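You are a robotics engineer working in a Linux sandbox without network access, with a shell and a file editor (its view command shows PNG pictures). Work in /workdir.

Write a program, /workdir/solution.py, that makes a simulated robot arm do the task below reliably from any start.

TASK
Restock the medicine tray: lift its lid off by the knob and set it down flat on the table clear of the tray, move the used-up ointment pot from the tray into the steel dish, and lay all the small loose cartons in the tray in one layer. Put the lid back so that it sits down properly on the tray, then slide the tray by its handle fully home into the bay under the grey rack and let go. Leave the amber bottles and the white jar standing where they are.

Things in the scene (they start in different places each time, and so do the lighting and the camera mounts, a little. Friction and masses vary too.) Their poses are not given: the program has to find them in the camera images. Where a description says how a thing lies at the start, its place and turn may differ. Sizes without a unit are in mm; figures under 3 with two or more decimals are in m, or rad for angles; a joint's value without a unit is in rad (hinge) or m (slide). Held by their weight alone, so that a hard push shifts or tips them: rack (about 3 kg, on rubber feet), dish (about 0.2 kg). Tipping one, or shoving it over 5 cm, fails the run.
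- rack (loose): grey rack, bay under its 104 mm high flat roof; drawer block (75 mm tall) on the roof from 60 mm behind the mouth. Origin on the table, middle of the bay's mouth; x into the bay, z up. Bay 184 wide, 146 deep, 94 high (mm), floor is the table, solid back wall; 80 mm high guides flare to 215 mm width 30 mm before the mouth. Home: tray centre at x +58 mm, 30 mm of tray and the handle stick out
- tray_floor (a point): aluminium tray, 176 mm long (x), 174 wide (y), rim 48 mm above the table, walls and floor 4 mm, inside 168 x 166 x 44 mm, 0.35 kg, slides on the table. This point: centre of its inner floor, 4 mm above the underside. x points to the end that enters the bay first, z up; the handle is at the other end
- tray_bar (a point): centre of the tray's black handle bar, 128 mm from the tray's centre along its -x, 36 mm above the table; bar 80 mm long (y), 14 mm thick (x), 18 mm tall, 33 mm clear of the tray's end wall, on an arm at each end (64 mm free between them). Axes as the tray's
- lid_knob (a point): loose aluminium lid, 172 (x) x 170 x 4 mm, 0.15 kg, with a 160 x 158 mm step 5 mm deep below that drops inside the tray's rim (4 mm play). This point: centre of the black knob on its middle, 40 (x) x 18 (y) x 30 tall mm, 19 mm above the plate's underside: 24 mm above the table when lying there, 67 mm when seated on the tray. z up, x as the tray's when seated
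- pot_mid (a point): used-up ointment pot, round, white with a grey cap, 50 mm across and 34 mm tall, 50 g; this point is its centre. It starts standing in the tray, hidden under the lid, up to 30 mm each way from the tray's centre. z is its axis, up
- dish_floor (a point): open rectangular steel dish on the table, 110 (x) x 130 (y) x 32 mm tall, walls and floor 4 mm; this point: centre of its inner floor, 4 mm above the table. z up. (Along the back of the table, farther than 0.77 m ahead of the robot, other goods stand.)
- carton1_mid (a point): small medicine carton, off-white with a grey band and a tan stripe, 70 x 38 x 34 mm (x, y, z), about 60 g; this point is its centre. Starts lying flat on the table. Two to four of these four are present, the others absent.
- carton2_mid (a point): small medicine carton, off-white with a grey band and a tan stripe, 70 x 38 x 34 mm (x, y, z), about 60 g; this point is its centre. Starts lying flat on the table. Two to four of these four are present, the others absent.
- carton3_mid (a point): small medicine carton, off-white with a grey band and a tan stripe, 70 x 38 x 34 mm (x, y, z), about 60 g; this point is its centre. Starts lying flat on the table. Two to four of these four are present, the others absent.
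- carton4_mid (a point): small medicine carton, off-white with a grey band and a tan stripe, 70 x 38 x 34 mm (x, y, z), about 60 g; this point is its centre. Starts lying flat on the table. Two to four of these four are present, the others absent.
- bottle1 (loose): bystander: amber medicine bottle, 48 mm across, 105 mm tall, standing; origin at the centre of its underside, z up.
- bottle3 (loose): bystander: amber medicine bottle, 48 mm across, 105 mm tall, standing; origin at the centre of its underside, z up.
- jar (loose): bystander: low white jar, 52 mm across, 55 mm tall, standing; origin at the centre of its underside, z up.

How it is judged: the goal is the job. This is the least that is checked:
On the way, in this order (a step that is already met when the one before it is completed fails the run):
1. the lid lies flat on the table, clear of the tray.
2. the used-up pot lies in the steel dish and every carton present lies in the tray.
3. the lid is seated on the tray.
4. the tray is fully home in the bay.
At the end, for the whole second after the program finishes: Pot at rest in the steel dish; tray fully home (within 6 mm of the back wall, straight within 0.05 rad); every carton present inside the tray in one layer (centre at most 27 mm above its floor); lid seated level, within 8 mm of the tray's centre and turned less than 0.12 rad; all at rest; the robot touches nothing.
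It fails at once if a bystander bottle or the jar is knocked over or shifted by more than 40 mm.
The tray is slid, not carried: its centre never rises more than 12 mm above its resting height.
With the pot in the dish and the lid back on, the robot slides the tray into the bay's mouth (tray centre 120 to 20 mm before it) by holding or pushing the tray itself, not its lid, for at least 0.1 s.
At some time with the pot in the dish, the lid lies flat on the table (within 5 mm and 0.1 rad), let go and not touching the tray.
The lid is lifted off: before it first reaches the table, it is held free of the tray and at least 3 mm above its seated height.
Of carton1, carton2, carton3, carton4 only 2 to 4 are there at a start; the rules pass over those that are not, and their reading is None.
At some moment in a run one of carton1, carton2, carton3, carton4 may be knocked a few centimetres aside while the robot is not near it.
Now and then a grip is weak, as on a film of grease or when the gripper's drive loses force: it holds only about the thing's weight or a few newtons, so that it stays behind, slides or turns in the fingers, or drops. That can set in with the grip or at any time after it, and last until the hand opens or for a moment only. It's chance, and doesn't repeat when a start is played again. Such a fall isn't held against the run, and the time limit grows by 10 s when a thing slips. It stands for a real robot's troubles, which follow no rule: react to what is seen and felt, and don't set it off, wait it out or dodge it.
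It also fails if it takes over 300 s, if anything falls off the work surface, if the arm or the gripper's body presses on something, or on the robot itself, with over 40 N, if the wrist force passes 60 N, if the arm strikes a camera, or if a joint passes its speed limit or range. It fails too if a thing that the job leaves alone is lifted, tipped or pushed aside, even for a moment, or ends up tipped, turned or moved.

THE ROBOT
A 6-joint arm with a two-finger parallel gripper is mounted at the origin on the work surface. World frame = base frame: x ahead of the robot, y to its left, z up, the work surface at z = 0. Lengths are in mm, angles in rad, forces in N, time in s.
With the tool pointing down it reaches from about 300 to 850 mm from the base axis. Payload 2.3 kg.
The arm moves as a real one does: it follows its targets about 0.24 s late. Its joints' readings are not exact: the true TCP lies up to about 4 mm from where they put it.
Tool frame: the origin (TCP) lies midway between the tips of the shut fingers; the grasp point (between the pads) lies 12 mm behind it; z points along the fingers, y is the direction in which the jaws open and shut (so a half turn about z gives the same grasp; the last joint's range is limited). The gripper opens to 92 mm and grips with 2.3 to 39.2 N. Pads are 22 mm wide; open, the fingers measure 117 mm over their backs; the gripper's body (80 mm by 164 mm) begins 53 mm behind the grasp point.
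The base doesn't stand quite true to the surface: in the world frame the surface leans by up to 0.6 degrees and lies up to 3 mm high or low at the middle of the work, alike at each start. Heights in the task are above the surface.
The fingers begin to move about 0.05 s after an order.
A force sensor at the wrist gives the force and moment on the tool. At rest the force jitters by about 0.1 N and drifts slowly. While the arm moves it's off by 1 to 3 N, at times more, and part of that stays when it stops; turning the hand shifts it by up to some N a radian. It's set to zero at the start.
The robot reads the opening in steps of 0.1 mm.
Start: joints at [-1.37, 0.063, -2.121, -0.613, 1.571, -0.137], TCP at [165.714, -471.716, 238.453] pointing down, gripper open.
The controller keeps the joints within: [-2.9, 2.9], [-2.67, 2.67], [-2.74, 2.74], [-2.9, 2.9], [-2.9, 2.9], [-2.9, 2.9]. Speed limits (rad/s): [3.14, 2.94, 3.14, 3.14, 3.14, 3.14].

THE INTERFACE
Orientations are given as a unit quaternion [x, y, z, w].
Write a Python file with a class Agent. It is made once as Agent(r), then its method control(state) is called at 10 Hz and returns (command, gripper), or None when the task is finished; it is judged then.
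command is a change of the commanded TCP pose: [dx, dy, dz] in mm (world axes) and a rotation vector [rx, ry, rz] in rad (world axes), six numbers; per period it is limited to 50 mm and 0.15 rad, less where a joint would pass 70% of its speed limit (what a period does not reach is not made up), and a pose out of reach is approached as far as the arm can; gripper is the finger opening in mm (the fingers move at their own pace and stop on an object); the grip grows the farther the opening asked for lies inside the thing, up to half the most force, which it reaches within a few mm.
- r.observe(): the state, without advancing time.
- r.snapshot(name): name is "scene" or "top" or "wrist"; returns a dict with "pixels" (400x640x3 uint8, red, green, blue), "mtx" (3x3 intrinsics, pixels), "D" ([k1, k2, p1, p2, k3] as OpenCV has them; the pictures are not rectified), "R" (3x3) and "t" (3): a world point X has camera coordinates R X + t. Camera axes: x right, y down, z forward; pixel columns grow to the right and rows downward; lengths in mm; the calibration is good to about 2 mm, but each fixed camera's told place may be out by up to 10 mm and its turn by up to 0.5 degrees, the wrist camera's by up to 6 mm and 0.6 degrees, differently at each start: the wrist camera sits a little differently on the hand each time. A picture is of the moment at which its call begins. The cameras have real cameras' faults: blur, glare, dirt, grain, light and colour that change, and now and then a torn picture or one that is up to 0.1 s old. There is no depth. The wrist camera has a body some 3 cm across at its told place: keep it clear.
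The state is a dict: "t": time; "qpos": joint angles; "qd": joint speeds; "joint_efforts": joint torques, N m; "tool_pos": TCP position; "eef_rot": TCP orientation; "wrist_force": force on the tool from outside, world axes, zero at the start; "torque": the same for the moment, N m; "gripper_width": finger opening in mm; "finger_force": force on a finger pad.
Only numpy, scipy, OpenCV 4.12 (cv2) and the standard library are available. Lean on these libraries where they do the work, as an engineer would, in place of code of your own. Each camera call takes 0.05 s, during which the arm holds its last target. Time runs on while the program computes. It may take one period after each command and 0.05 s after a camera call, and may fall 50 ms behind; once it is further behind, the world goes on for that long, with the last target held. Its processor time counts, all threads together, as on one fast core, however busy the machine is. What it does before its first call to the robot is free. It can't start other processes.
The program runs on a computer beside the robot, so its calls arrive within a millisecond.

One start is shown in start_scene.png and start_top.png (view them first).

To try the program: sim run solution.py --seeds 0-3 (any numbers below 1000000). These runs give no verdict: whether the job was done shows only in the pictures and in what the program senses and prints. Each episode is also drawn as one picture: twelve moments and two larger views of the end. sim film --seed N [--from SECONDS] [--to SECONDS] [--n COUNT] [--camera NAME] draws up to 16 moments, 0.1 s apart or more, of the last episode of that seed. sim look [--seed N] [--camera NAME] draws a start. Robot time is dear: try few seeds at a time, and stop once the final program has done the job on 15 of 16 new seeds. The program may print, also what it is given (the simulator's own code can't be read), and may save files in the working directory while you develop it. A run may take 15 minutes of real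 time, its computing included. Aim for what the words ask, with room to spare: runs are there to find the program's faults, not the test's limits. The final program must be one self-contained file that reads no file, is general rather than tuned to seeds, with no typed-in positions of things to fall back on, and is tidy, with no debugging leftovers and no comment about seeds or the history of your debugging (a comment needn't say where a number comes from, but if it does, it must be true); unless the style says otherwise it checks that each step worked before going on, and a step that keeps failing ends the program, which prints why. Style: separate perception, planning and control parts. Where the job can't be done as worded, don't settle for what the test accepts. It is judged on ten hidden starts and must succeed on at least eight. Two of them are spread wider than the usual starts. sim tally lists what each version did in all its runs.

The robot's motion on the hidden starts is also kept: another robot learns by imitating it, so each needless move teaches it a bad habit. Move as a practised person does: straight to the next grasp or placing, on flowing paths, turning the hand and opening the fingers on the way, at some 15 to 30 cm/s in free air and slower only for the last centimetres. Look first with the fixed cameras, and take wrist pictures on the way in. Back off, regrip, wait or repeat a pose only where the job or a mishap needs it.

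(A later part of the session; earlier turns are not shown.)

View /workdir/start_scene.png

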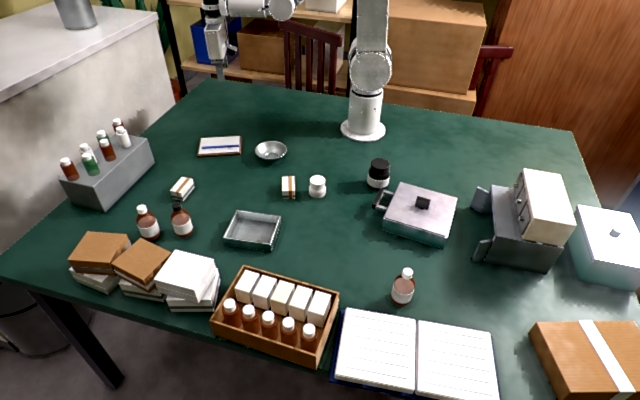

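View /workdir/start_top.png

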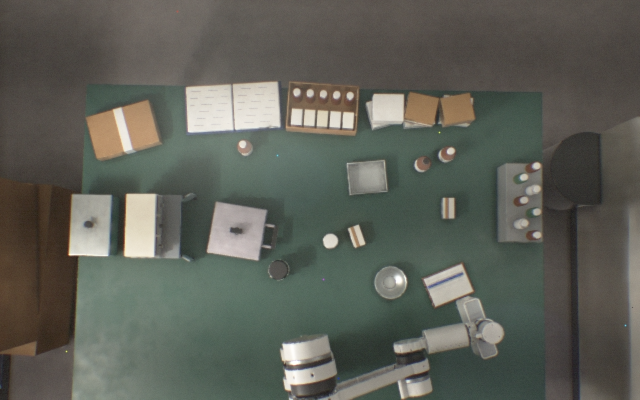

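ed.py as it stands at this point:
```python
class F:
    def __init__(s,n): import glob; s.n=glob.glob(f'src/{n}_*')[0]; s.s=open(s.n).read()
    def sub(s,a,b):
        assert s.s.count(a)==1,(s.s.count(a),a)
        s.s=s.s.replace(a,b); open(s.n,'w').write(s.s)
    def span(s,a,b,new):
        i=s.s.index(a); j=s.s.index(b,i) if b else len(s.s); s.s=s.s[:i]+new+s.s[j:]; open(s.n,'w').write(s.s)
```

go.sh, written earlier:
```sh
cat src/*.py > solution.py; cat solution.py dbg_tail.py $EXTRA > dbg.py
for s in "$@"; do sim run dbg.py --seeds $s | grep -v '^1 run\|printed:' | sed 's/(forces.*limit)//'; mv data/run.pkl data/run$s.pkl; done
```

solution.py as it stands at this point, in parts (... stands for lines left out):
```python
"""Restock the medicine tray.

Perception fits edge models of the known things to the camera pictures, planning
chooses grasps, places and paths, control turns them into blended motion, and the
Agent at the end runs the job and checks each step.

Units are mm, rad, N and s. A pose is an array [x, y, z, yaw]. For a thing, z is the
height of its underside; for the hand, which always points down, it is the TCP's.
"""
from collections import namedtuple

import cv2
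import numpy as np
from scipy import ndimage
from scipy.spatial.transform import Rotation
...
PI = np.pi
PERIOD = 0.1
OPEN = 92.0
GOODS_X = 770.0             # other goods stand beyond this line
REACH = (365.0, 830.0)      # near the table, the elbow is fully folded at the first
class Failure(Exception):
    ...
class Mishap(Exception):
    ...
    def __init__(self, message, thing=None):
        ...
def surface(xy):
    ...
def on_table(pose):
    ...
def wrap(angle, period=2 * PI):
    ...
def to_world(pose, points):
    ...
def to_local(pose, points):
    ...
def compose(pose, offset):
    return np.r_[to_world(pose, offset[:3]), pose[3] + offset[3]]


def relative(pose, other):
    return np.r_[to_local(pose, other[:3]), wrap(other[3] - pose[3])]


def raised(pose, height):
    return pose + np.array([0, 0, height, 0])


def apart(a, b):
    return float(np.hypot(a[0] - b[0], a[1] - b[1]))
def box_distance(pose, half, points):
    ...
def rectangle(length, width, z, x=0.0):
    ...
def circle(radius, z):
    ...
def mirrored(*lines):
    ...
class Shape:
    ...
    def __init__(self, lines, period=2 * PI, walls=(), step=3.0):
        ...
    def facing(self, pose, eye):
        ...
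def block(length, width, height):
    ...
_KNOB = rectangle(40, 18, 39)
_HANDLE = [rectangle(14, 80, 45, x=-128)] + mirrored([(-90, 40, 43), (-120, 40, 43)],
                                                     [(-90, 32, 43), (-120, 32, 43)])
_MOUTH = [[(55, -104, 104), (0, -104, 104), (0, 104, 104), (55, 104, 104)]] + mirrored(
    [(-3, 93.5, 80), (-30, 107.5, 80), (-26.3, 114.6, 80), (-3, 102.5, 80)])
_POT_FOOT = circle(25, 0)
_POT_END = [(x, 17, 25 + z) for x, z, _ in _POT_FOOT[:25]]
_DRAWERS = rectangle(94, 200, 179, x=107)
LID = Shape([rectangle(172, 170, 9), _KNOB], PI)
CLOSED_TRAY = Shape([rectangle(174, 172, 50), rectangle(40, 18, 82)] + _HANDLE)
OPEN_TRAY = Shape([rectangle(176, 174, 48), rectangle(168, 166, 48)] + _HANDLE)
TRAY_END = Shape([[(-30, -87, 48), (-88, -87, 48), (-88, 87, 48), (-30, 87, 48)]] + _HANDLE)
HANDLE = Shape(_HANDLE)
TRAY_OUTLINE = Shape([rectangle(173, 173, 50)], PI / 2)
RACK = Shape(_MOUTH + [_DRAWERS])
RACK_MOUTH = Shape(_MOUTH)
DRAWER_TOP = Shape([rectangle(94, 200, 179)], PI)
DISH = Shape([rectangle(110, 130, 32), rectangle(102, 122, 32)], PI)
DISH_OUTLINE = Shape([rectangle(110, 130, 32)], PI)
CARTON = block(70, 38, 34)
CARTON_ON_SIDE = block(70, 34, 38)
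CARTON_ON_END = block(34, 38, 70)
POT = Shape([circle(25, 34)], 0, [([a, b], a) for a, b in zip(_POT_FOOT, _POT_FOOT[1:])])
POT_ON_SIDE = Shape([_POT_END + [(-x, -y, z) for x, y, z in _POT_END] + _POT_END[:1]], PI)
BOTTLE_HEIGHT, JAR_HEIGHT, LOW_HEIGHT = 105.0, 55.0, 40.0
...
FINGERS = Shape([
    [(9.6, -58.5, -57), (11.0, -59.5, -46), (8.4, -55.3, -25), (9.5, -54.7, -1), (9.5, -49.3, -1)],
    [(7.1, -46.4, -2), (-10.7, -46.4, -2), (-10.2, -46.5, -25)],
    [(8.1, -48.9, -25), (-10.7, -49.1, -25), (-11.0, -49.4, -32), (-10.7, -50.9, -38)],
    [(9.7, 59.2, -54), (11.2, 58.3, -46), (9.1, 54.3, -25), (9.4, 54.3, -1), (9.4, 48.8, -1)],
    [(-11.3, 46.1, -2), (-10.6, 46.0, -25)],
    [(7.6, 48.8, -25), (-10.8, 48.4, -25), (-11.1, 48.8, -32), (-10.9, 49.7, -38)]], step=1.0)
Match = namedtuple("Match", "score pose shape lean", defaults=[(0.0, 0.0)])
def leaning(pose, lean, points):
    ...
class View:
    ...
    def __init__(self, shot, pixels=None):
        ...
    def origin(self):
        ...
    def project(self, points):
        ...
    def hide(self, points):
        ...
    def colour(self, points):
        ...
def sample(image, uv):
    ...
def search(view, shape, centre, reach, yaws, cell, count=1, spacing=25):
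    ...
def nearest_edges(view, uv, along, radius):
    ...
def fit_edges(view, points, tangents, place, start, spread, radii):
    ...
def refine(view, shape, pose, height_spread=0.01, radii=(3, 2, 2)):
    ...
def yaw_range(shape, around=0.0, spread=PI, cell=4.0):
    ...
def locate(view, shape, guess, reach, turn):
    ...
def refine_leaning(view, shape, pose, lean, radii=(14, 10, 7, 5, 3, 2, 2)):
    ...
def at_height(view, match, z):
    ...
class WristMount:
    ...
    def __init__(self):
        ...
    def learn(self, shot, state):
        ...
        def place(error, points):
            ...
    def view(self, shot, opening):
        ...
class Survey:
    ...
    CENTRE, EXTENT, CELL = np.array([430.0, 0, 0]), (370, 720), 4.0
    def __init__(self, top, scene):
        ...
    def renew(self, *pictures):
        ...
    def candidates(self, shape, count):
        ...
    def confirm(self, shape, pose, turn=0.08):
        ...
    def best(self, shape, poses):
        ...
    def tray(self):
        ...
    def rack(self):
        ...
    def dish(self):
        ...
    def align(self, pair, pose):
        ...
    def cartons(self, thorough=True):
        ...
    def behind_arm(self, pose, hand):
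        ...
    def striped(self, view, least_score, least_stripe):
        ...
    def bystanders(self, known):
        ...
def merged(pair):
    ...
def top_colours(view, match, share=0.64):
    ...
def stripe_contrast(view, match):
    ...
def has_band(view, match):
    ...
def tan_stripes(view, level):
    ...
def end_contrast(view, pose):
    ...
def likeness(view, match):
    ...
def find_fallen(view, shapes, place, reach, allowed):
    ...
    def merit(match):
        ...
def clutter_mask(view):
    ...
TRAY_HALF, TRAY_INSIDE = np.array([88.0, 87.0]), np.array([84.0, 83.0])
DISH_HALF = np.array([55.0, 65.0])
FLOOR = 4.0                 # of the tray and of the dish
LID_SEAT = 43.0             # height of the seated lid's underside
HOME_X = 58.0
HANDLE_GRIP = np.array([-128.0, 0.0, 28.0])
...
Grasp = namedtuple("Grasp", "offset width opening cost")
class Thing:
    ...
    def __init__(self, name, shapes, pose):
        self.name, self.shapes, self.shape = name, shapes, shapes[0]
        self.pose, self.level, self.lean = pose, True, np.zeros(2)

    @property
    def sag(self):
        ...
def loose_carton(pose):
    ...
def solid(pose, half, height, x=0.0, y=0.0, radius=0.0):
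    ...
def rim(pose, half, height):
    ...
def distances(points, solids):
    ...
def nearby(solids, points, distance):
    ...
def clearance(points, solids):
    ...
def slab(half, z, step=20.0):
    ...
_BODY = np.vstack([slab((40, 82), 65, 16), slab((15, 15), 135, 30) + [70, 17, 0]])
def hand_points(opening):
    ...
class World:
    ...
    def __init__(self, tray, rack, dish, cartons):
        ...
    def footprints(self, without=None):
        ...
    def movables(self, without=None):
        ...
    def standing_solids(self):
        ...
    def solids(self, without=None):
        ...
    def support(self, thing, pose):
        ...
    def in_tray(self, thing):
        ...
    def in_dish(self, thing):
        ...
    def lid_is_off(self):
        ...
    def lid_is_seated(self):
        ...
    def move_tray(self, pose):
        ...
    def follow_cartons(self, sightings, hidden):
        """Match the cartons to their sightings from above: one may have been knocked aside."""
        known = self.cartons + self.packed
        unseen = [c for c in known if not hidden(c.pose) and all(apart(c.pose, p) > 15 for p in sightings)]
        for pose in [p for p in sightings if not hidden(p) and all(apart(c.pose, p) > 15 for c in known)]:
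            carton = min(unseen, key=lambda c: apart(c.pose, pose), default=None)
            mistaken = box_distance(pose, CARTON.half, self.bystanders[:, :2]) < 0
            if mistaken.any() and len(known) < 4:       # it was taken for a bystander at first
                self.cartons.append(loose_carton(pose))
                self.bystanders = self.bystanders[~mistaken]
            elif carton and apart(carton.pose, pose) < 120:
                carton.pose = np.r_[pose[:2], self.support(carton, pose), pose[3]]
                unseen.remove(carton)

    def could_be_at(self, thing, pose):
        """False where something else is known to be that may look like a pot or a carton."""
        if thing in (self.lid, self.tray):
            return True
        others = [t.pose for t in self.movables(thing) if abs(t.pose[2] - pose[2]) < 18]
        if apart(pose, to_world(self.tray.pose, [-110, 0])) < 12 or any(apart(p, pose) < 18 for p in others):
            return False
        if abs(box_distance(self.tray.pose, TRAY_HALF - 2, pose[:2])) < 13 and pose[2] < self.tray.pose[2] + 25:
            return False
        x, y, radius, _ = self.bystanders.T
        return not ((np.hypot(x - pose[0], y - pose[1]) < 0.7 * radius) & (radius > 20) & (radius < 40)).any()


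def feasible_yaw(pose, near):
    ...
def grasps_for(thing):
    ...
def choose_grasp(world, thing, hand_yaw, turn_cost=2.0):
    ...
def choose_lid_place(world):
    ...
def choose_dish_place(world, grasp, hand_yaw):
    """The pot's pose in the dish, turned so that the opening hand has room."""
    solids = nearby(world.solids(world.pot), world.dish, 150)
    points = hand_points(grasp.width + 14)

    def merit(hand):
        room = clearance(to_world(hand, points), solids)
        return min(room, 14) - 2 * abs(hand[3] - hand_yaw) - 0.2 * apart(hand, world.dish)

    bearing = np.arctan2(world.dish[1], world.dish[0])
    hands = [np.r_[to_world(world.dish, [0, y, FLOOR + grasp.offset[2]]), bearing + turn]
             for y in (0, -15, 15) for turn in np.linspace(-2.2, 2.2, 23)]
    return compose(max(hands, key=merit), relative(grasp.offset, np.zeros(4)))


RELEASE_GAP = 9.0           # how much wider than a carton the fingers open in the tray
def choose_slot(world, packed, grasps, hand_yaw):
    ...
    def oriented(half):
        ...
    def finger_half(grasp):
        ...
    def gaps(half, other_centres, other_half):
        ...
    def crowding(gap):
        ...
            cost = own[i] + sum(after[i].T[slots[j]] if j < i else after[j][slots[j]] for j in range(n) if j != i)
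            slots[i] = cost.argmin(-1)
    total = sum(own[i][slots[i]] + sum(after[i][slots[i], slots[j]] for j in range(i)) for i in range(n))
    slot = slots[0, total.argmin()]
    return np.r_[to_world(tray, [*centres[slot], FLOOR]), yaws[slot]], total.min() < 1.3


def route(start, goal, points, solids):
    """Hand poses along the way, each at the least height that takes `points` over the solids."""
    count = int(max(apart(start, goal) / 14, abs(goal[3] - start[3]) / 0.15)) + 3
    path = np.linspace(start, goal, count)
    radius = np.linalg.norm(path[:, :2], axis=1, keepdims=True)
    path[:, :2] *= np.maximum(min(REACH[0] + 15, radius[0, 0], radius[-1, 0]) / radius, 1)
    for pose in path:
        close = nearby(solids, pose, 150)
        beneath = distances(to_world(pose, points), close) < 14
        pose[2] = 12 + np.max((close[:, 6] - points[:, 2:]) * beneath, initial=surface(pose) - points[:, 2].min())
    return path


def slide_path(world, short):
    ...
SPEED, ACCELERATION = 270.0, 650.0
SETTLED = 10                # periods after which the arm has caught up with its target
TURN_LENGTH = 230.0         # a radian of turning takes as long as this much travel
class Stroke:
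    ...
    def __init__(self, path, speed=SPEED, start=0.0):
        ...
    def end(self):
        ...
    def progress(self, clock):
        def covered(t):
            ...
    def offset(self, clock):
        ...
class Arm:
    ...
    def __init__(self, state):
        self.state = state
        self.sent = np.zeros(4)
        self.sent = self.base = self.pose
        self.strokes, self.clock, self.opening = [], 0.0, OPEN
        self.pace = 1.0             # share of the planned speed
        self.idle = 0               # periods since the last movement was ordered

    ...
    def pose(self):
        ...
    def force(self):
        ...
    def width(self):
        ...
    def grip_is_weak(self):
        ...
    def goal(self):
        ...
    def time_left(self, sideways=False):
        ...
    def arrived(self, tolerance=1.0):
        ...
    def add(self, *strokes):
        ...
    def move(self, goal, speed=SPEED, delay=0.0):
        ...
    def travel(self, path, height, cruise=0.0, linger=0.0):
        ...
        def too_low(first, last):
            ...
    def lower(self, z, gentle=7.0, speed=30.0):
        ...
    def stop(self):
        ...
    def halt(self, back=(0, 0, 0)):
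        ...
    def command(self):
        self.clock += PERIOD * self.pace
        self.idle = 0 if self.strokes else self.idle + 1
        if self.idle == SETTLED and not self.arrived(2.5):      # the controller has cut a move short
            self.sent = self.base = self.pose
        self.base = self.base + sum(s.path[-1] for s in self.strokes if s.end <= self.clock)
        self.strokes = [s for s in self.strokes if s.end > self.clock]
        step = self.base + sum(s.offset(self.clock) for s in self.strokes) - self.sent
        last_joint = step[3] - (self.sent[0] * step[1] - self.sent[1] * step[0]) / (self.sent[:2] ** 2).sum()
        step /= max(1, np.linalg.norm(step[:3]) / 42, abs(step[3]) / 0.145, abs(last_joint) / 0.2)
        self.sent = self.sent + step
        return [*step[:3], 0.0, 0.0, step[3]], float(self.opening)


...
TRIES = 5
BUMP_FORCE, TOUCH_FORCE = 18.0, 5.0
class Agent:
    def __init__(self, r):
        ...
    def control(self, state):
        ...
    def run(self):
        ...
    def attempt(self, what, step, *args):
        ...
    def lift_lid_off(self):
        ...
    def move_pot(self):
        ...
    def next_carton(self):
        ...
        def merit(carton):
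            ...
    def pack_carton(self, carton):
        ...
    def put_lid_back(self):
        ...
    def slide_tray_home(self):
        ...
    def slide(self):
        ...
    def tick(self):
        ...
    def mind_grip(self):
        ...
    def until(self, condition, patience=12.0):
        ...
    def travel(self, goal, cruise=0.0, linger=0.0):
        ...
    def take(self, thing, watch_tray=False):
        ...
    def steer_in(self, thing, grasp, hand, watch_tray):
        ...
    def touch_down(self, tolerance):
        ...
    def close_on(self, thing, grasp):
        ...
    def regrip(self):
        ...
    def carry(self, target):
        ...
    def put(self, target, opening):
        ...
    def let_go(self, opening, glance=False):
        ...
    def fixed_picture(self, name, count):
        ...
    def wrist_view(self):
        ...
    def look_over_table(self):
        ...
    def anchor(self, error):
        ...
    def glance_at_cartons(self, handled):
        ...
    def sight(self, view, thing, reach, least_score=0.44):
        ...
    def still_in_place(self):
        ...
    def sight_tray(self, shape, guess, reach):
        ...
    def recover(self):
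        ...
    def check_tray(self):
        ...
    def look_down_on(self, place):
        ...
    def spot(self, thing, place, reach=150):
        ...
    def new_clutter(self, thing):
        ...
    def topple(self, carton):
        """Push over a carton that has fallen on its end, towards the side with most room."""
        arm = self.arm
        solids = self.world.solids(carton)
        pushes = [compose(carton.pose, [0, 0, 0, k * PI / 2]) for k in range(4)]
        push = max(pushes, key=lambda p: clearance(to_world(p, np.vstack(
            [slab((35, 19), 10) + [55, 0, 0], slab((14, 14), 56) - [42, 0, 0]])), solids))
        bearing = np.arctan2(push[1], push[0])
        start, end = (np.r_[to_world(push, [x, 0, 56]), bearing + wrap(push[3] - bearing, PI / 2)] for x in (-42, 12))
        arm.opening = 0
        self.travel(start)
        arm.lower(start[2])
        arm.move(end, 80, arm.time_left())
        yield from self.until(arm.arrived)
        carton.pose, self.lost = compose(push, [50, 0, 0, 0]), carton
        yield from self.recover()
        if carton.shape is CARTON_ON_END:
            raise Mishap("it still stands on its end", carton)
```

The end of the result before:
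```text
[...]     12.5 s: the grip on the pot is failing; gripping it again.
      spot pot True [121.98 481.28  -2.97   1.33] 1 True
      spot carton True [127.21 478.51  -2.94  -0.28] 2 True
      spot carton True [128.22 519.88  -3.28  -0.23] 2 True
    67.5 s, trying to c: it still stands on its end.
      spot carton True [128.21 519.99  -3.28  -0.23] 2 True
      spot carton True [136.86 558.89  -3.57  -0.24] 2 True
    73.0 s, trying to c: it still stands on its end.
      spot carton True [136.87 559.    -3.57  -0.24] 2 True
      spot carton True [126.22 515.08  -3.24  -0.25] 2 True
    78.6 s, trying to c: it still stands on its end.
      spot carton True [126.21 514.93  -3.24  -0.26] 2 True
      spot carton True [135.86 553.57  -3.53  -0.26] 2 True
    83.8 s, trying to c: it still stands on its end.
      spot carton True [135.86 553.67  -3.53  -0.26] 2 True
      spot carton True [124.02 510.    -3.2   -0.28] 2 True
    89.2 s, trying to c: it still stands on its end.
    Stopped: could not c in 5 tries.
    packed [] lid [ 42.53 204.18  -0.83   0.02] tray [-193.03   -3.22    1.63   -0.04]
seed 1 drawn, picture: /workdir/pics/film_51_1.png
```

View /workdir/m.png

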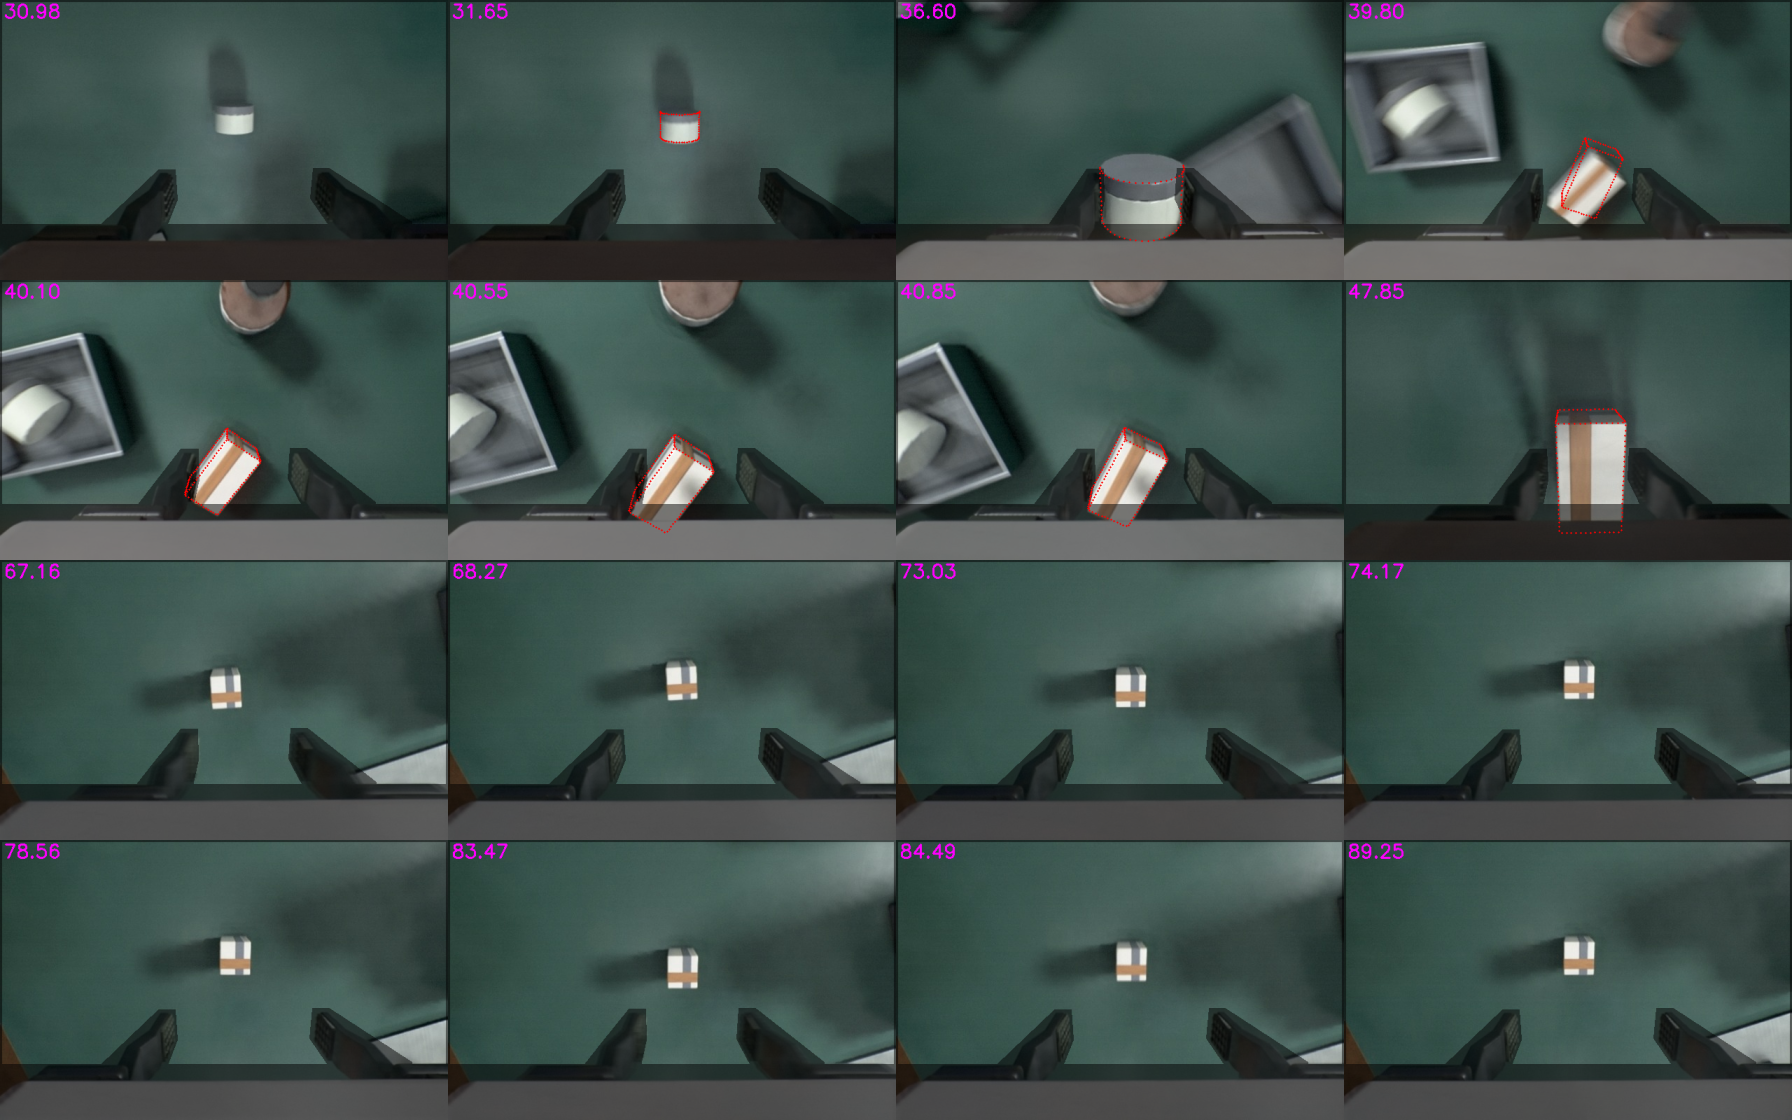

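```bash
cd /workdir; python3 - <<'E'
from ed import F
f=F('e')
f.span('        start, end = (np.r_','        yield from self.until(arm.arrived)\n        carton.pose','''        yaw = bearing + wrap(push[3] - bearing, PI)
        arc = [np.r_[to_world(push, [x, 0, z]), yaw]        # rising, as the pushed face does when it tips
               for x, z in ((-42, 46), (-30, 50), (-18, 60), (-5, 66), (20, 68))]
        arm.opening = 0
        self.travel(arc[0])
        arm.lower(arc[0][2])
        arm.add(Stroke(arc, 130, arm.time_left()))
''')
E
sed -i '/stand(s,s.world.pot/d; /c.pose=c.pose/d' f2.py; EXTRA=f2.py sh go.sh 1; sed -n '/^class Agent/,$p' solution.py; python3 -m pyflakes solution.py; awk 'length>120' solution.py
```

```text
seed 1: ran (68.29 s, 5.54 s of it while the program computed)
  peaks : {'wrist_N': 8.76, 'joint_speed': 0.37}
      spot carton True [129.6  479.84  -2.94  -0.25] 2 True
      spot carton True [127.62 526.08  -3.33  -0.21] 2 True
    44.7 s, trying to c: it still stands on its end.
      spot carton True [127.62 526.14  -3.33  -0.21] 2 True
      spot carton True [137.54 571.91  -3.68  -0.22] 2 True
    50.8 s, trying to c: it still stands on its end.
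      spot carton True [137.57 572.07  -3.68  -0.22] 2 True
      spot carton True [126.14 521.86  -3.3   -0.23] 2 True
    56.0 s, trying to c: it still stands on its end.
      spot carton True [126.12 521.77  -3.3   -0.23] 2 True
      spot carton True [136.83 567.29  -3.64  -0.24] 2 True
    61.8 s, trying to c: it still stands on its end.
      spot carton True [136.8  567.35  -3.64  -0.24] 2 True
      spot carton True [124.26 517.37  -3.27  -0.25] 2 True
    66.8 s, trying to c: it still stands on its end.
    Stopped: could not c in 5 tries.
    packed [] lid [ 43.77 202.91  -0.83  -0.  ] tray [-193.03   -3.22    1.63   -0.04]
seed 1 drawn, picture: /workdir/pics/film_52_1.png
class Agent:
    def __init__(self, r):
        self.robot = r
        self.arm = self.world = self.survey = self.rest_pose = self.lid_place = None
        self.mount = WristMount()
        self.held = self.grasp = None       # the thing in the hand, and how it is held
        self.lost = None                    # a thing whose pose is in doubt after a mishap
        self.anchored = False               # whether the wrist camera has corrected the survey
        self.job = self.run()

    def control(self, state):
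        self.arm = self.arm or Arm(state)
        self.arm.state = state
        try:
            next(self.job)
        except StopIteration:
            print("Done: the tray is restocked and home.")
            return None
        except Failure as reason:
            print(f"Stopped: {reason}.")
            return None
        return self.arm.command()

    def run(self):
        self.look_over_table()
        yield from self.attempt("lift the lid off", self.lift_lid_off)
        yield from self.attempt("move the pot to the dish", self.move_pot)
        while self.world.cartons:
            yield from self.attempt("pack a carton", self.pack_carton, self.next_carton())
        yield from self.attempt("put the lid back", self.put_lid_back)
        self.world.closed = True
        yield from self.attempt("slide the tray home", self.slide_tray_home)

    def attempt(self, what, step, *args):
        for _ in range(TRIES):
            try:
                if self.lost:
                    yield from self.recover()
                return (yield from step(*args))
            except Mishap as mishap:
                print(f"{self.arm.state['t']:.1f} s, trying to {what}: {mishap}.")
                self.lost = mishap.thing or self.held or self.lost or self.world.tray
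                if self.arm.strokes:
                    self.arm.stop()
        raise Failure(f"could not {what} in {TRIES} tries")

    # ---- Steps -----------------------------------------------------------------------

    def lift_lid_off(self):
        world, lid = self.world, self.world.lid
        if world.lid_is_off():
            return
        yield from self.take(lid)
        if not self.anchored:
            self.anchor(lid.pose - world.tray.pose)
            world.pot.pose = raised(world.tray.pose, FLOOR)
        yield from self.put(self.lid_place, 46)
        if not world.lid_is_off():
            raise Mishap("it does not lie flat and clear of the tray", lid)

    def move_pot(self):
        world, pot = self.world, self.world.pot
        if world.in_dish(pot):
            return
        yield from self.take(pot, watch_tray=world.in_tray(pot))
        yield from self.put(choose_dish_place(world, self.grasp, self.arm.goal[3]), self.grasp.width + 14)
        if not world.in_dish(pot):
            raise Mishap("it does not lie in the dish", pot)

    def next_carton(self):
        """The nearest carton, unless the hand has more room at another."""
        def merit(carton):
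            room = choose_grasp(self.world, carton, self.arm.goal[3])[2]
            return 100 * min(room, 6) - apart(carton.pose, self.arm.goal)

        return max(self.world.cartons, key=merit)

    def pack_carton(self, carton):
        world = self.world
        if carton.shape is CARTON_ON_END:
            yield from self.topple(carton)
        later = [choose_grasp(world, c, c.pose[3])[0] for c in world.cartons if c is not carton]
        fell_in = world.in_tray(carton)
        if not fell_in or later and not choose_slot(world, world.packed + [carton], later, self.arm.goal[3])[1]:
            yield from self.take(carton)
            slot, _ = choose_slot(world, world.packed, [self.grasp] + later, self.arm.goal[3])
            yield from self.put(slot, self.arm.width + RELEASE_GAP)
            if not world.in_tray(carton):
                raise Mishap("it does not lie flat in the tray", carton)
        world.cartons.remove(carton)
        world.packed.append(carton)

    def put_lid_back(self):
        world, lid = self.world, self.world.lid
        if world.lid_is_seated():
            return
        yield from self.take(lid)
        seat = raised(world.tray.pose, LID_SEAT)
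        seat[3] = lid.pose[3] + wrap(seat[3] - lid.pose[3], PI)
        yield from self.put(seat, 46)
        if not world.lid_is_seated():
            raise Mishap("it does not sit down on the tray", lid)

    def slide_tray_home(self):
        arm, world, tray = self.arm, self.world, self.world.tray
        yield from self.take(tray)
        for _ in range(TRIES):
            outcome = yield from self.slide()
            if outcome != "slipped":
                break
            yield from self.regrip()
        yield from self.let_go(OPEN)
        arm.move(raised(arm.goal, 95))
        yield from self.until(lambda: arm.arrived(3))
        view = self.wrist_view()
        mouth, end = locate(view, RACK_MOUTH, world.rack, 14, 0.04), locate(view, HANDLE, tray.pose, 14, 0.02)
        if min(mouth.score, end.score) > 0.45:
            world.rack = at_height(view, mouth, world.rack[2])
            bar = to_world(at_height(view, end, tray.pose[2]), [-128, 0])
            home = HOME_X - 128 - to_local(world.rack, bar)[0] < (7 if outcome == "touched" else 3)
        else:
            home = outcome == "touched"
        if not home:
            raise Mishap("it stopped short of the back wall", tray)

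    def slide(self):
        """Slide the held tray up to the back wall. Tells how that ended: touched, slipped or short."""
        arm, world, tray = self.arm, self.world, self.world.tray
        inward = to_world([0, 0, 0, world.rack[3]], [1.0, 0, 0])
        across = np.cross([0, 0, 1], inward)
        short = min(6.0, HOME_X - to_local(world.rack, tray.pose[:2])[0])
        path = np.array([compose(p, self.grasp.offset) for p in slide_path(world, short)])
        arm.add(Stroke(path, 150))
        arm.move(arm.goal + np.r_[(short + 12) * inward, 0], 7, max(arm.time_left() - 0.1, 0))
        drags, slips = [], 0
        while not arm.arrived():
            yield
            world.move_tray(compose(arm.pose, relative(self.grasp.offset, np.zeros(4))))
            gap = HOME_X - to_local(world.rack, tray.pose[:2])[0]
            drags.append(-arm.force @ inward)
            excess = drags[-1] - np.median(drags[-12:])
            if gap < 14 and (excess > 4 or drags[-1] > 12):
                arm.halt(-0.6 * inward)
                return "touched"
            if np.linalg.norm(arm.force[:2]) > BUMP_FORCE:
                arm.halt()
                raise Mishap("it jammed on the way", tray)
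            give = np.array([arm.force @ across, arm.force[2]])
            give = np.clip(0.05 * (give - np.clip(give, -3, 3)), -0.4, 0.4) * [2, 0.3]
            arm.base = arm.base + np.r_[give[0] * across[:2], give[1], 0]
            if gap > 8:
                view = self.wrist_view()
                match = locate(view, TRAY_END, tray.pose, 30, 0.06)
                seen = compose(arm.pose, relative(view.hand, at_height(view, match, tray.pose[2])))
                slips = slips + 1 if match.score > 0.4 and apart(seen, tray.pose) > 5 else 0
            if slips == 2 or arm.grip_is_weak:
                arm.stop()
                yield from self.until(lambda: arm.arrived(2), 1.0)
                self.sight_tray(TRAY_END, tray.pose, 36)
                return "slipped"
        return "short"

    # ---- Handling --------------------------------------------------------------------

    def tick(self):
        """Let one period pass, watching for a bump or a lost grip."""
        yield
        self.mind_grip()
        if np.linalg.norm(self.arm.force) > BUMP_FORCE and self.arm.force @ (self.arm.sent - self.arm.pose)[:3] < 0:
            self.arm.halt()
            raise Mishap("the hand bumped into something")

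    def mind_grip(self):
        """Follow the carried thing. A weak grip may drop it under the hand, so then go down slowly."""
        arm, thing = self.arm, self.held
        if thing and thing is not self.world.tray:
            thing.pose = compose(arm.pose, relative(self.grasp.offset, np.zeros(4)))
            arm.pace = 0.4 if arm.grip_is_weak and arm.time_left(sideways=True) < 0.6 else 1.0
            if arm.width < self.grasp.width - 3 and arm.grip_is_weak:
                raise Mishap(f"the {thing.name} slipped out of the fingers")

    def until(self, condition, patience=12.0):
        for _ in range(round(patience / PERIOD)):
            if condition():
                return
            yield from self.tick()

    def travel(self, goal, cruise=0.0, linger=0.0):
        """Set off for a hand pose, or for as near above it as the things around allow."""
        points = hand_points(max(self.arm.opening, self.arm.width))
        if self.held:
            load = to_local(self.grasp.offset, slab(self.held.shape.half, -self.held.sag))
            points = np.vstack([points, load])
        path = route(self.arm.goal, goal, points, self.world.solids(self.held))
        self.arm.travel(path, max(goal[2], path[-1, 2]), cruise, linger)

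    def take(self, thing, watch_tray=False):
        """Go to a thing, steering by wrist pictures on the way in, and grip it."""
        arm, world = self.arm, self.world
        grasp, hand, _ = choose_grasp(world, thing, arm.goal[3])
        if not REACH[0] - 8 < np.hypot(*hand[:2]) < REACH[1] + 20:
            raise Failure(f"the {thing.name} is out of reach")
        start = arm.goal
        self.travel(raised(hand, 55), cruise=hand[2] + min(55 + 0.25 * apart(start, hand), 115), linger=0.3)
        yield from self.until(lambda: apart(arm.pose, start) > 5 or arm.time_left() < 0.5)
        arm.opening = grasp.opening
        early = watch_tray or not self.anchored         # the thing's place is only roughly known
        yield from self.until(lambda: apart(arm.pose, hand) < (110 if early else 50)
                              and arm.time_left(sideways=True) < (0.5 if early else 0.2))
        grasp = yield from self.steer_in(thing, grasp, hand, watch_tray)
        if (yield from self.touch_down(3.0)):
            raise Mishap(f"the fingers struck something on the way to the {thing.name}", thing)
        yield from self.close_on(thing, grasp)

    def steer_in(self, thing, grasp, hand, watch_tray):
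        """Correct the approach picture by picture, and go down once two sightings agree."""
        arm, world = self.arm, self.world
        sightings, rims, misses, descending = [], [], 0, False
        while not descending or arm.sent[2] > hand[2] + 38:
            view = self.wrist_view()
            overhead = apart(arm.pose, hand) < 15
            pose = self.sight(view, thing, 12 if descending else 70 if misses > 1 else 40 if watch_tray else 24)
            if watch_tray and (match := locate(view, OPEN_TRAY, world.tray.pose, 12, 0.03)).score > 0.45:
                rims.append(at_height(view, match, world.tray.pose[2]))
            steady = pose is not None and any(apart(pose, p) < 3 for p in sightings[-2:])
            if steady or (pose is not None and not descending and apart(pose, thing.pose) > 12):
                thing.pose = pose
                if descending:
                    hand = compose(pose, grasp.offset)
                    hand[3] = arm.goal[3] + wrap(hand[3] - arm.goal[3])
                else:
                    grasp, hand, _ = choose_grasp(world, thing, arm.goal[3], turn_cost=10)
                arm.opening = grasp.opening
                arm.move(np.r_[hand[:2], arm.goal[2], hand[3]])
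            if steady and not descending:
                arm.lower(hand[2], *((5, 40) if thing.level else (30, 15)))
                descending = True
            if pose is not None:
                sightings.append(pose)
            elif apart(arm.pose, hand) < 30:
                misses += 1
            if not descending and misses + len(sightings) > 10:
                raise Mishap(f"the {thing.name} is not where it was seen", thing)
            yield from self.tick()
            if steady and (len(sightings) > 5 or overhead and not watch_tray):
                break
        if rims:
            tray = np.median(rims[-3:], axis=0)
            if apart(tray, world.tray.pose) < 5:
                self.anchor(tray - world.tray.pose)
            world.tray.pose = tray
        return grasp

    def touch_down(self, tolerance):
        """See a descent through. True if something stopped it early."""
        arm = self.arm
        forces = [arm.force[2]]
        while not arm.arrived(tolerance) and len(forces) < 80:
            yield
            self.mind_grip()
            if arm.force[2] - np.median(forces[-6:]) > TOUCH_FORCE:
                early = arm.pose[2] > arm.goal[2] + 2
                arm.halt([0, 0, 1.0])
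                return early
            forces.append(arm.force[2])
        return False

    def close_on(self, thing, grasp):
        arm = self.arm
        arm.opening = max(grasp.width - 14, 0)
        yield from self.glance_at_cartons(thing)
        for _ in range(20):
            before = arm.width
            yield
            if before - arm.width < 1 and (arm.width < grasp.width + 4 or not arm.grip_is_weak):
                break
        if abs(arm.width - grasp.width) > 6:
            raise Mishap(f"the fingers did not close properly on the {thing.name}", thing)
        in_hand = relative(arm.pose, thing.pose)
        in_hand[1] = 0                                  # the jaws centre it and square it up
        in_hand[3] = -grasp.offset[3]
        self.held, self.grasp = thing, grasp._replace(offset=relative(in_hand, np.zeros(4)), width=arm.width)
        thing.pose = compose(arm.pose, in_hand)

    def regrip(self):
        """Open the hand on a thing that still rests on its support, and grip it afresh."""
        arm, thing, grasp = self.arm, self.held, self.grasp
        print(f"{arm.state['t']:.1f} s: the grip on the {thing.name} is failing; gripping it again.")
        yield from self.let_go(grasp.opening)
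        hand = compose(thing.pose, grasp.offset)
        arm.move(np.r_[hand[:2], arm.goal[2], arm.goal[3] + wrap(hand[3] - arm.goal[3])], 120)
        arm.lower(hand[2], 3, 40)
        if (yield from self.touch_down(2.0)):
            raise Mishap(f"the fingers struck the {thing.name}", thing)
        yield from self.close_on(thing, grasp)

    def carry(self, target):
        """Take the held thing towards a pose. False if the grip fails before it is off its support."""
        arm, thing = self.arm, self.held
        hand, resting = compose(target, self.grasp.offset), thing.pose
        yaw = feasible_yaw(hand, arm.goal[3])
        if yaw is None:
            raise Mishap(f"the hand cannot be turned to set the {thing.name} down")
        self.travel(np.r_[hand[:2], hand[2] + 18 + thing.sag, yaw])
        yield from self.until(lambda: arm.grip_is_weak or thing.pose[2] > resting[2] + 1, 1.5)
        if arm.grip_is_weak and thing.pose[2] <= resting[2] + 1:
            arm.stop()
            thing.pose = resting
            return False
        yield from self.until(lambda: arm.time_left() < 0.45)
        return True

    def put(self, target, opening):
        """Carry the held thing to a pose, let go just above its support, and see how it lies."""
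        arm, thing = self.arm, self.held
        for _ in range(TRIES):
            if (yield from self.carry(target)):
                break
            yield from self.regrip()
        else:
            raise Mishap(f"the grip on the {thing.name} stays weak")
        hand = compose(target, self.grasp.offset)
        if thing.level and (arm.grip_is_weak or self.still_in_place()):
            arm.lower(hand[2] + 0.8, 12 if thing is self.world.lid else 7)
        else:
            print(f"{arm.state['t']:.1f} s: the {thing.name} may have shifted in the fingers; feeling the way down.")
            arm.lower(hand[2] - (0 if thing.level else 4), 15 + thing.sag, 10)
        early = yield from self.touch_down(0.8)
        yield from self.let_go(opening, glance=not early)
        thing.pose, thing.level = target, True
        if early:
            raise Mishap(f"the {thing.name} touched down early", thing)
        for reach in (0, 8, 8):
            pose = self.sight(self.wrist_view(), thing, reach, least_score=0.28)
            if pose is not None:
                thing.pose = pose
                return
            yield
        raise Mishap(f"the {thing.name} is not where it was put", thing)

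    def let_go(self, opening, glance=False):
        arm, thing, self.held = self.arm, self.held, None
        arm.opening, arm.pace = min(opening, OPEN), 1.0
        free = min(arm.opening - 2.5, arm.width + 10)
        if glance:
            yield from self.glance_at_cartons(thing)
        yield from self.until(lambda: arm.width > free, 1.0)

    # ---- Looking ---------------------------------------------------------------------

    def fixed_picture(self, name, count):
        shots = [self.robot.snapshot(name) for _ in range(count)]
        return shots[0], np.mean([s["pixels"] for s in shots], axis=0, dtype=np.float32)

    def wrist_view(self):
        self.arm.state = self.robot.observe()
        return self.mount.view(self.robot.snapshot("wrist"), self.arm.width)

    def look_over_table(self):
        self.rest_pose = self.arm.pose
        for _ in range(3):
            self.mount.learn(self.robot.snapshot("wrist"), self.arm.state)
        for _ in range(TRIES):
            survey = self.survey = Survey(*(View(*self.fixed_picture(name, 3)) for name in ("top", "scene")))
            pair = survey.tray()
            survey.align(pair, merged(pair).pose)
            found = dict(tray=merged(pair), rack=merged(survey.rack()), dish=merged(survey.dish()))
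            cartons = survey.cartons()
            missing = [name for name, match in found.items() if match.score < 0.4] + ["cartons"] * (not cartons)
            if not missing:
                self.world = World(*(on_table(match.pose) for match in found.values()), cartons)
                self.world.bystanders = np.array(survey.bystanders(self.world.footprints())).reshape(-1, 4)
                self.lid_place = choose_lid_place(self.world)
                return
        raise Failure(f"could not find the {' or the '.join(missing)}")

    def anchor(self, error):
        """Shift all that the fixed cameras saw by the error that the wrist camera found in it."""
        world, shift = self.world, error * [1, 1, 0, 0]
        for thing in (world.tray, *world.cartons):
            thing.pose = thing.pose + shift
        world.rack, world.dish, self.lid_place = world.rack + shift, world.dish + shift, self.lid_place + shift
        world.bystanders += shift
        self.anchored = True
        for view in self.survey.views:
            view.t = view.t - view.R @ shift[:3]

    def glance_at_cartons(self, handled):
        """Use the moment in which the fingers move to look at the other cartons from above."""
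        if handled not in (self.world.lid, self.world.tray):
            yield
            self.survey.renew(self.fixed_picture("top", 1)[1])
            self.world.follow_cartons(self.survey.cartons(thorough=False),
                                      lambda pose: self.survey.behind_arm(pose, self.arm.pose))
            self.arm.state = self.robot.observe()

    def sight(self, view, thing, reach, least_score=0.44):
        """A thing's pose from a wrist picture, or None."""
        turn = PI if reach > 50 and thing.name == "carton" else 8 / thing.shape.half.max()
        if thing.level:
            match = locate(view, thing.shape, thing.pose, reach, turn)
        else:
            match = refine_leaning(view, thing.shape, thing.pose, thing.lean, (7, 5, 3, 2, 2))
        if (match.score < least_score or abs(match.pose[2] - thing.pose[2]) > 16
                or not self.world.could_be_at(thing, match.pose) or reach > 50 and likeness(view, match) < -0.2):
            return None
        pose = at_height(view, match, thing.pose[2] if thing.level else match.pose[2])
        pose[3] = thing.pose[3] + (wrap(pose[3] - thing.pose[3], thing.shape.period) if thing.shape.period else 0)
        return pose

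    def still_in_place(self):
        """Whether the held thing shows where it was gripped, neither turned nor slid down."""
        view = self.wrist_view()
        pose = compose(view.hand, relative(self.grasp.offset, np.zeros(4)))
        match = locate(view, self.held.shape, pose, 0, 0)
        return match.score > 0.35 and match.pose[2] > pose[2] - 3.5

    def sight_tray(self, shape, guess, reach):
        view = self.wrist_view()
        match = locate(view, shape, guess, reach, 0.15)
        if match.score > 0.45:
            self.world.move_tray(at_height(view, match, guess[2]))

    # ---- Recovery --------------------------------------------------------------------

    def recover(self):
        """Let go, and find again the thing that a mishap has put in doubt."""
        arm, world, thing = self.arm, self.world, self.lost
        yield from self.let_go(max(arm.opening, arm.width + (RELEASE_GAP if arm.opening < arm.width else 0)))
        at_tray = thing is not world.lid and apart(thing.pose, world.tray.pose) < 100
        yield from self.look_down_on(world.tray.pose if at_tray else thing.pose)
        if thing is world.tray:
            self.sight_tray(CLOSED_TRAY if world.closed else OPEN_TRAY, thing.pose, 40)
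        elif not (yield from self.spot(thing, thing.pose)):
            for place in (yield from self.new_clutter(thing)):
                yield from self.look_down_on(place)
                if (yield from self.spot(thing, place)):
                    break
            else:
                raise Mishap(f"the {thing.name} cannot be found", thing)
        if not thing.level and apart(thing.pose, arm.pose) > 80:
            yield from self.look_down_on(thing.pose)
            yield from self.spot(thing, thing.pose)
        if thing not in (world.lid, world.tray) and apart(thing.pose, world.tray.pose) < 150:
            yield from self.check_tray()
        self.lost = None

    def check_tray(self):
        """See whether a fall has moved the tray or the cartons in it."""
        world = self.world
        self.sight_tray(OPEN_TRAY, world.tray.pose, 15)
        for carton in list(world.packed):
            pose = self.sight(self.wrist_view(), carton, 8, least_score=0.58)
            if pose is not None:
                carton.pose = pose
            elif (yield from self.spot(carton, carton.pose, 70)) and not world.in_tray(carton):
                world.packed.remove(carton)
                world.cartons.append(carton)

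    def look_down_on(self, place):
        bearing = np.arctan2(place[1], place[0])
        yaw = np.clip(self.arm.goal[3], bearing - 2.5, bearing + 2.3)
        xy = to_world([*place[:2], 0, yaw], [-15, 0])
        xy *= np.clip(np.hypot(*xy), REACH[0] + 15, REACH[1] - 60) / np.hypot(*xy)
        self.travel(np.r_[xy, 200, yaw])
        yield from self.until(lambda: self.arm.pose[2] > 120)
        self.arm.opening = OPEN
        yield from self.until(lambda: self.arm.arrived(3))

    def spot(self, thing, place, reach=150):
        """Search the wrist picture for a thing lying any way up, and see that it is at rest."""
        before = None
        for _ in range(8):
            view = self.wrist_view()
            best = find_fallen(view, thing.shapes, place, reach, lambda match: self.world.could_be_at(thing, match.pose))
            if best is None:
                return False
            if before and apart(before.pose, best.pose) < 4:
                support = self.world.support(thing, best.pose)
                tolerance = dict(lid=4, carton=9, pot=16)[thing.name]
                thing.shape, thing.level = best.shape, best.pose[2] - 2 < support + tolerance
                pose = at_height(view, best, support) if thing.level else best.pose
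                if thing is self.world.lid:
                    pose[3] = self.world.tray.pose[3] + wrap(pose[3] - self.world.tray.pose[3], PI)
                thing.pose, thing.lean = pose, np.array(best.lean)
                return True
            before = best
            yield
        return False

    def new_clutter(self, thing):
        """Move out of the fixed cameras' way and list the places where something new lies."""
        self.travel(self.rest_pose)
        yield from self.until(lambda: self.arm.arrived(10))
        self.survey.renew(*(self.fixed_picture(name, 3)[1] for name in ("top", "scene")))
        old = self.world.bystanders
        places = [np.array([x, y]) for x, y, radius, _ in self.survey.bystanders(self.world.footprints(thing))
                  if radius > 12 and x < GOODS_X and REACH[0] - 30 < np.hypot(x, y) < REACH[1] and apart((x, y), thing.pose) < 400
                  and (np.hypot(old[:, 0] - x, old[:, 1] - y) > old[:, 2] + 8).all()]
        places = sorted(places, key=lambda p: apart(p, thing.pose))[:3]
        return places + [self.world.tray.pose, self.world.dish]

    def topple(self, carton):
        """Push over a carton that has fallen on its end, towards the side with most room."""
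        arm = self.arm
        solids = self.world.solids(carton)
        pushes = [compose(carton.pose, [0, 0, 0, k * PI / 2]) for k in range(4)]
        push = max(pushes, key=lambda p: clearance(to_world(p, np.vstack(
            [slab((35, 19), 10) + [55, 0, 0], slab((14, 14), 56) - [42, 0, 0]])), solids))
        bearing = np.arctan2(push[1], push[0])
        yaw = bearing + wrap(push[3] - bearing, PI)
        arc = [np.r_[to_world(push, [x, 0, z]), yaw]        # rising, as the pushed face does when it tips
               for x, z in ((-42, 46), (-30, 50), (-18, 60), (-5, 66), (20, 68))]
        arm.opening = 0
        self.travel(arc[0])
        arm.lower(arc[0][2])
        arm.add(Stroke(arc, 130, arm.time_left()))
        yield from self.until(arm.arrived)
        carton.pose, self.lost = compose(push, [50, 0, 0, 0]), carton
        yield from self.recover()
        if carton.shape is CARTON_ON_END:
            raise Mishap("it still stands on its end", carton)
            best = find_fallen(view, thing.shapes, place, reach, lambda match: self.world.could_be_at(thing, match.pose))
                  if radius > 12 and x < GOODS_X and REACH[0] - 30 < np.hypot(x, y) < REACH[1] and apart((x, y), thing.pose) < 400
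```

```bash
cd /workdir; python3 - <<'E'
from ed import F
f=F('a')
f.sub('for the hand, which always points down, it is',"for the hand, which points down, it is")
f.sub('def raised(','''def inverse(pose):
    return relative(pose, np.zeros(4))


def raised(''')
f=F('c')
f.s=f.s.replace('relative(grasp.offset, np.zeros(4))','inverse(grasp.offset)')
f.sub('pose, True, np.zeros(2)\n','pose, True, np.zeros(2)\n        self.handled = False\n')
f.span('            mistaken = box','    def could_be_at','''            if carton and apart(carton.pose, pose) < 120:
                carton.pose = np.r_[pose[:2], self.support(carton, pose), pose[3]]
                unseen.remove(carton)
            elif len(self.cartons + self.packed) < 4 and apart(pose, self.tray.pose) > 120:
                self.cartons.append(loose_carton(pose))
                self.bystanders = self.bystanders[box_distance(pose, CARTON.half, self.bystanders[:, :2]) > 0]

''')
f.sub('def route(','''def choose_tipping(world, carton, hand_yaw):
    """For a carton on its end: the hand's pose, and the axis about which to lean it.

    The hand never leans towards the base, which would bring the forearm down on the table.
    """
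    bearing = np.arctan2(carton.pose[1], carton.pose[0])
    swept = np.vstack([slab((50, 19), 10), slab((40, 82), 85) + [70, 0, 0], slab((40, 40), 120) + [150, 0, 0]])
    ways = [compose(carton.pose, [0, 0, 0, k * PI / 2]) for k in range(4)]
    way = max((w for w in ways if np.cos(w[3] - bearing) > -0.2),
              key=lambda w: clearance(to_world(w, swept), world.solids(carton)))
    yaws = [feasible_yaw(way + [0, 0, 0, flip], hand_yaw) for flip in (0, PI)]
    yaw = min((y for y in yaws if y is not None), key=lambda y: abs(y - hand_yaw))
    return np.r_[way[:2], way[2] + 50, yaw], np.array([-np.sin(way[3]), np.cos(way[3])])


def route(''')
f=F('d')
f.sub('        self.pace = 1.0 ','        self.tipping = np.zeros(2)  # turn about the world\'s x and y axes in each period\n        self.pace = 1.0 ')
f.sub('[*step[:3], 0.0, 0.0, step[3]]','[*step[:3], *self.tipping, step[3]]')
f=F('e')
f.s=f.s.replace('relative(self.grasp.offset, np.zeros(4))','inverse(self.grasp.offset)').replace('relative(in_hand, np.zeros(4))','inverse(in_hand)')
f.span('    def topple',None,'''    def topple(self, carton):
        """Lean a carton that has fallen on its end past its balance, and let it lie down."""
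        arm = self.arm
        hand, axis = choose_tipping(self.world, carton, arm.goal[3])
        arm.opening = 64
        self.travel(hand)
        arm.lower(hand[2], 25, 25)
        if (yield from self.touch_down(2.0)):
            raise Mishap("the fingers struck the carton", carton)
        arm.opening = 20
        yield from self.until(lambda: not arm.grip_is_weak, 1.0)
        arm.move(raised(hand, 7))
        for opening, rate, periods in ((20, 0, 1), (20, 0.08, 9), (20, 0, 3), (64, 0, 4), (64, -0.08, 9)):
            arm.opening, arm.tipping = opening, rate * axis
            for _ in range(periods):
                yield
        arm.tipping = np.zeros(2)
        self.lost = carton
        yield from self.recover()
        if carton.shape is CARTON_ON_END:
            raise Mishap("it still stands on its end", carton)
''')
f.sub('''                raise Mishap(f"the {thing.name} cannot be found", thing)
''','''                if thing.handled or thing not in world.cartons or len(world.cartons + world.packed) <= 2:
                    raise Mishap(f"the {thing.name} cannot be found", thing)
                print("What looked like a carton from afar is not there on a closer look.")
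                world.cartons.remove(thing)
''')
f.sub('''        world = self.world
        if carton.shape is CARTON_ON_END:''','''        world = self.world
        if carton not in world.cartons:
            return
        if carton.shape is CARTON_ON_END:''')
f.sub('        thing.pose = compose(arm.pose, in_hand)\n','        thing.pose, thing.handled = compose(arm.pose, in_hand), True\n')
f.sub('''            best = find_fallen(view, thing.shapes, place, reach, lambda match: self.world.could_be_at(thing, match.pose))''','''            best = find_fallen(view, thing.shapes, place, reach, lambda m: self.world.could_be_at(thing, m.pose))''')
f.sub(''' < REACH[1] and apart((x, y), thing.pose) < 400
''',''' < REACH[1]
                  and apart((x, y), thing.pose) < 400
''')
f.sub('        arm.opening = max(grasp.width - 14, 0)\n','        arm.opening, self.free_force = max(grasp.width - 14, 0), arm.force\n')
f.sub('        self.anchored = False ','        self.free_force = np.zeros(3)       # the wrist force just before the last grip\n        self.anchored = False ')
f.sub('            drags.append(-arm.force @ inward)','            force = arm.force - self.free_force\n            drags.append(-force @ inward)')
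f.sub('norm(arm.force[:2])','norm(force[:2])')
f.sub('give = np.array([arm.force @ across, arm.force[2]])','give = np.array([force @ across, force[2]])     # yield to the guides and to the table')
f.sub('''        if not fell_in or later and not choose_slot(world, world.packed + [carton], later, self.arm.goal[3])[1]:
''','''        if may_stay and later:
            _, may_stay = choose_slot(world, world.packed + [carton], later, self.arm.goal[3])
        if not may_stay:
''')
f.sub('fell_in = world.in_tray(carton)','may_stay = world.in_tray(carton)        # it has fallen into the tray')
E
EXTRA=f2.py sh go.sh 1
```

```text
seed 1: ran (52.98 s, 2.12 s of it while the program computed)
  peaks : {'wrist_N': 7.51, 'joint_speed': 0.35}
      spot carton True [130.32 477.87  -2.92  -0.26] 2 True
      spot carton True [123.07 478.79  -2.95  -0.24] 0 True
    Done: the tray is restocked and home.
    packed [array([-30.1 ,  29.22,  -3.12])] lid [ 43.54 204.18  -0.83   0.  ] tray [-193.03   -3.22    1.63   -0.04]
seed 1 drawn, picture: /workdir/pics/film_53_1.png
```

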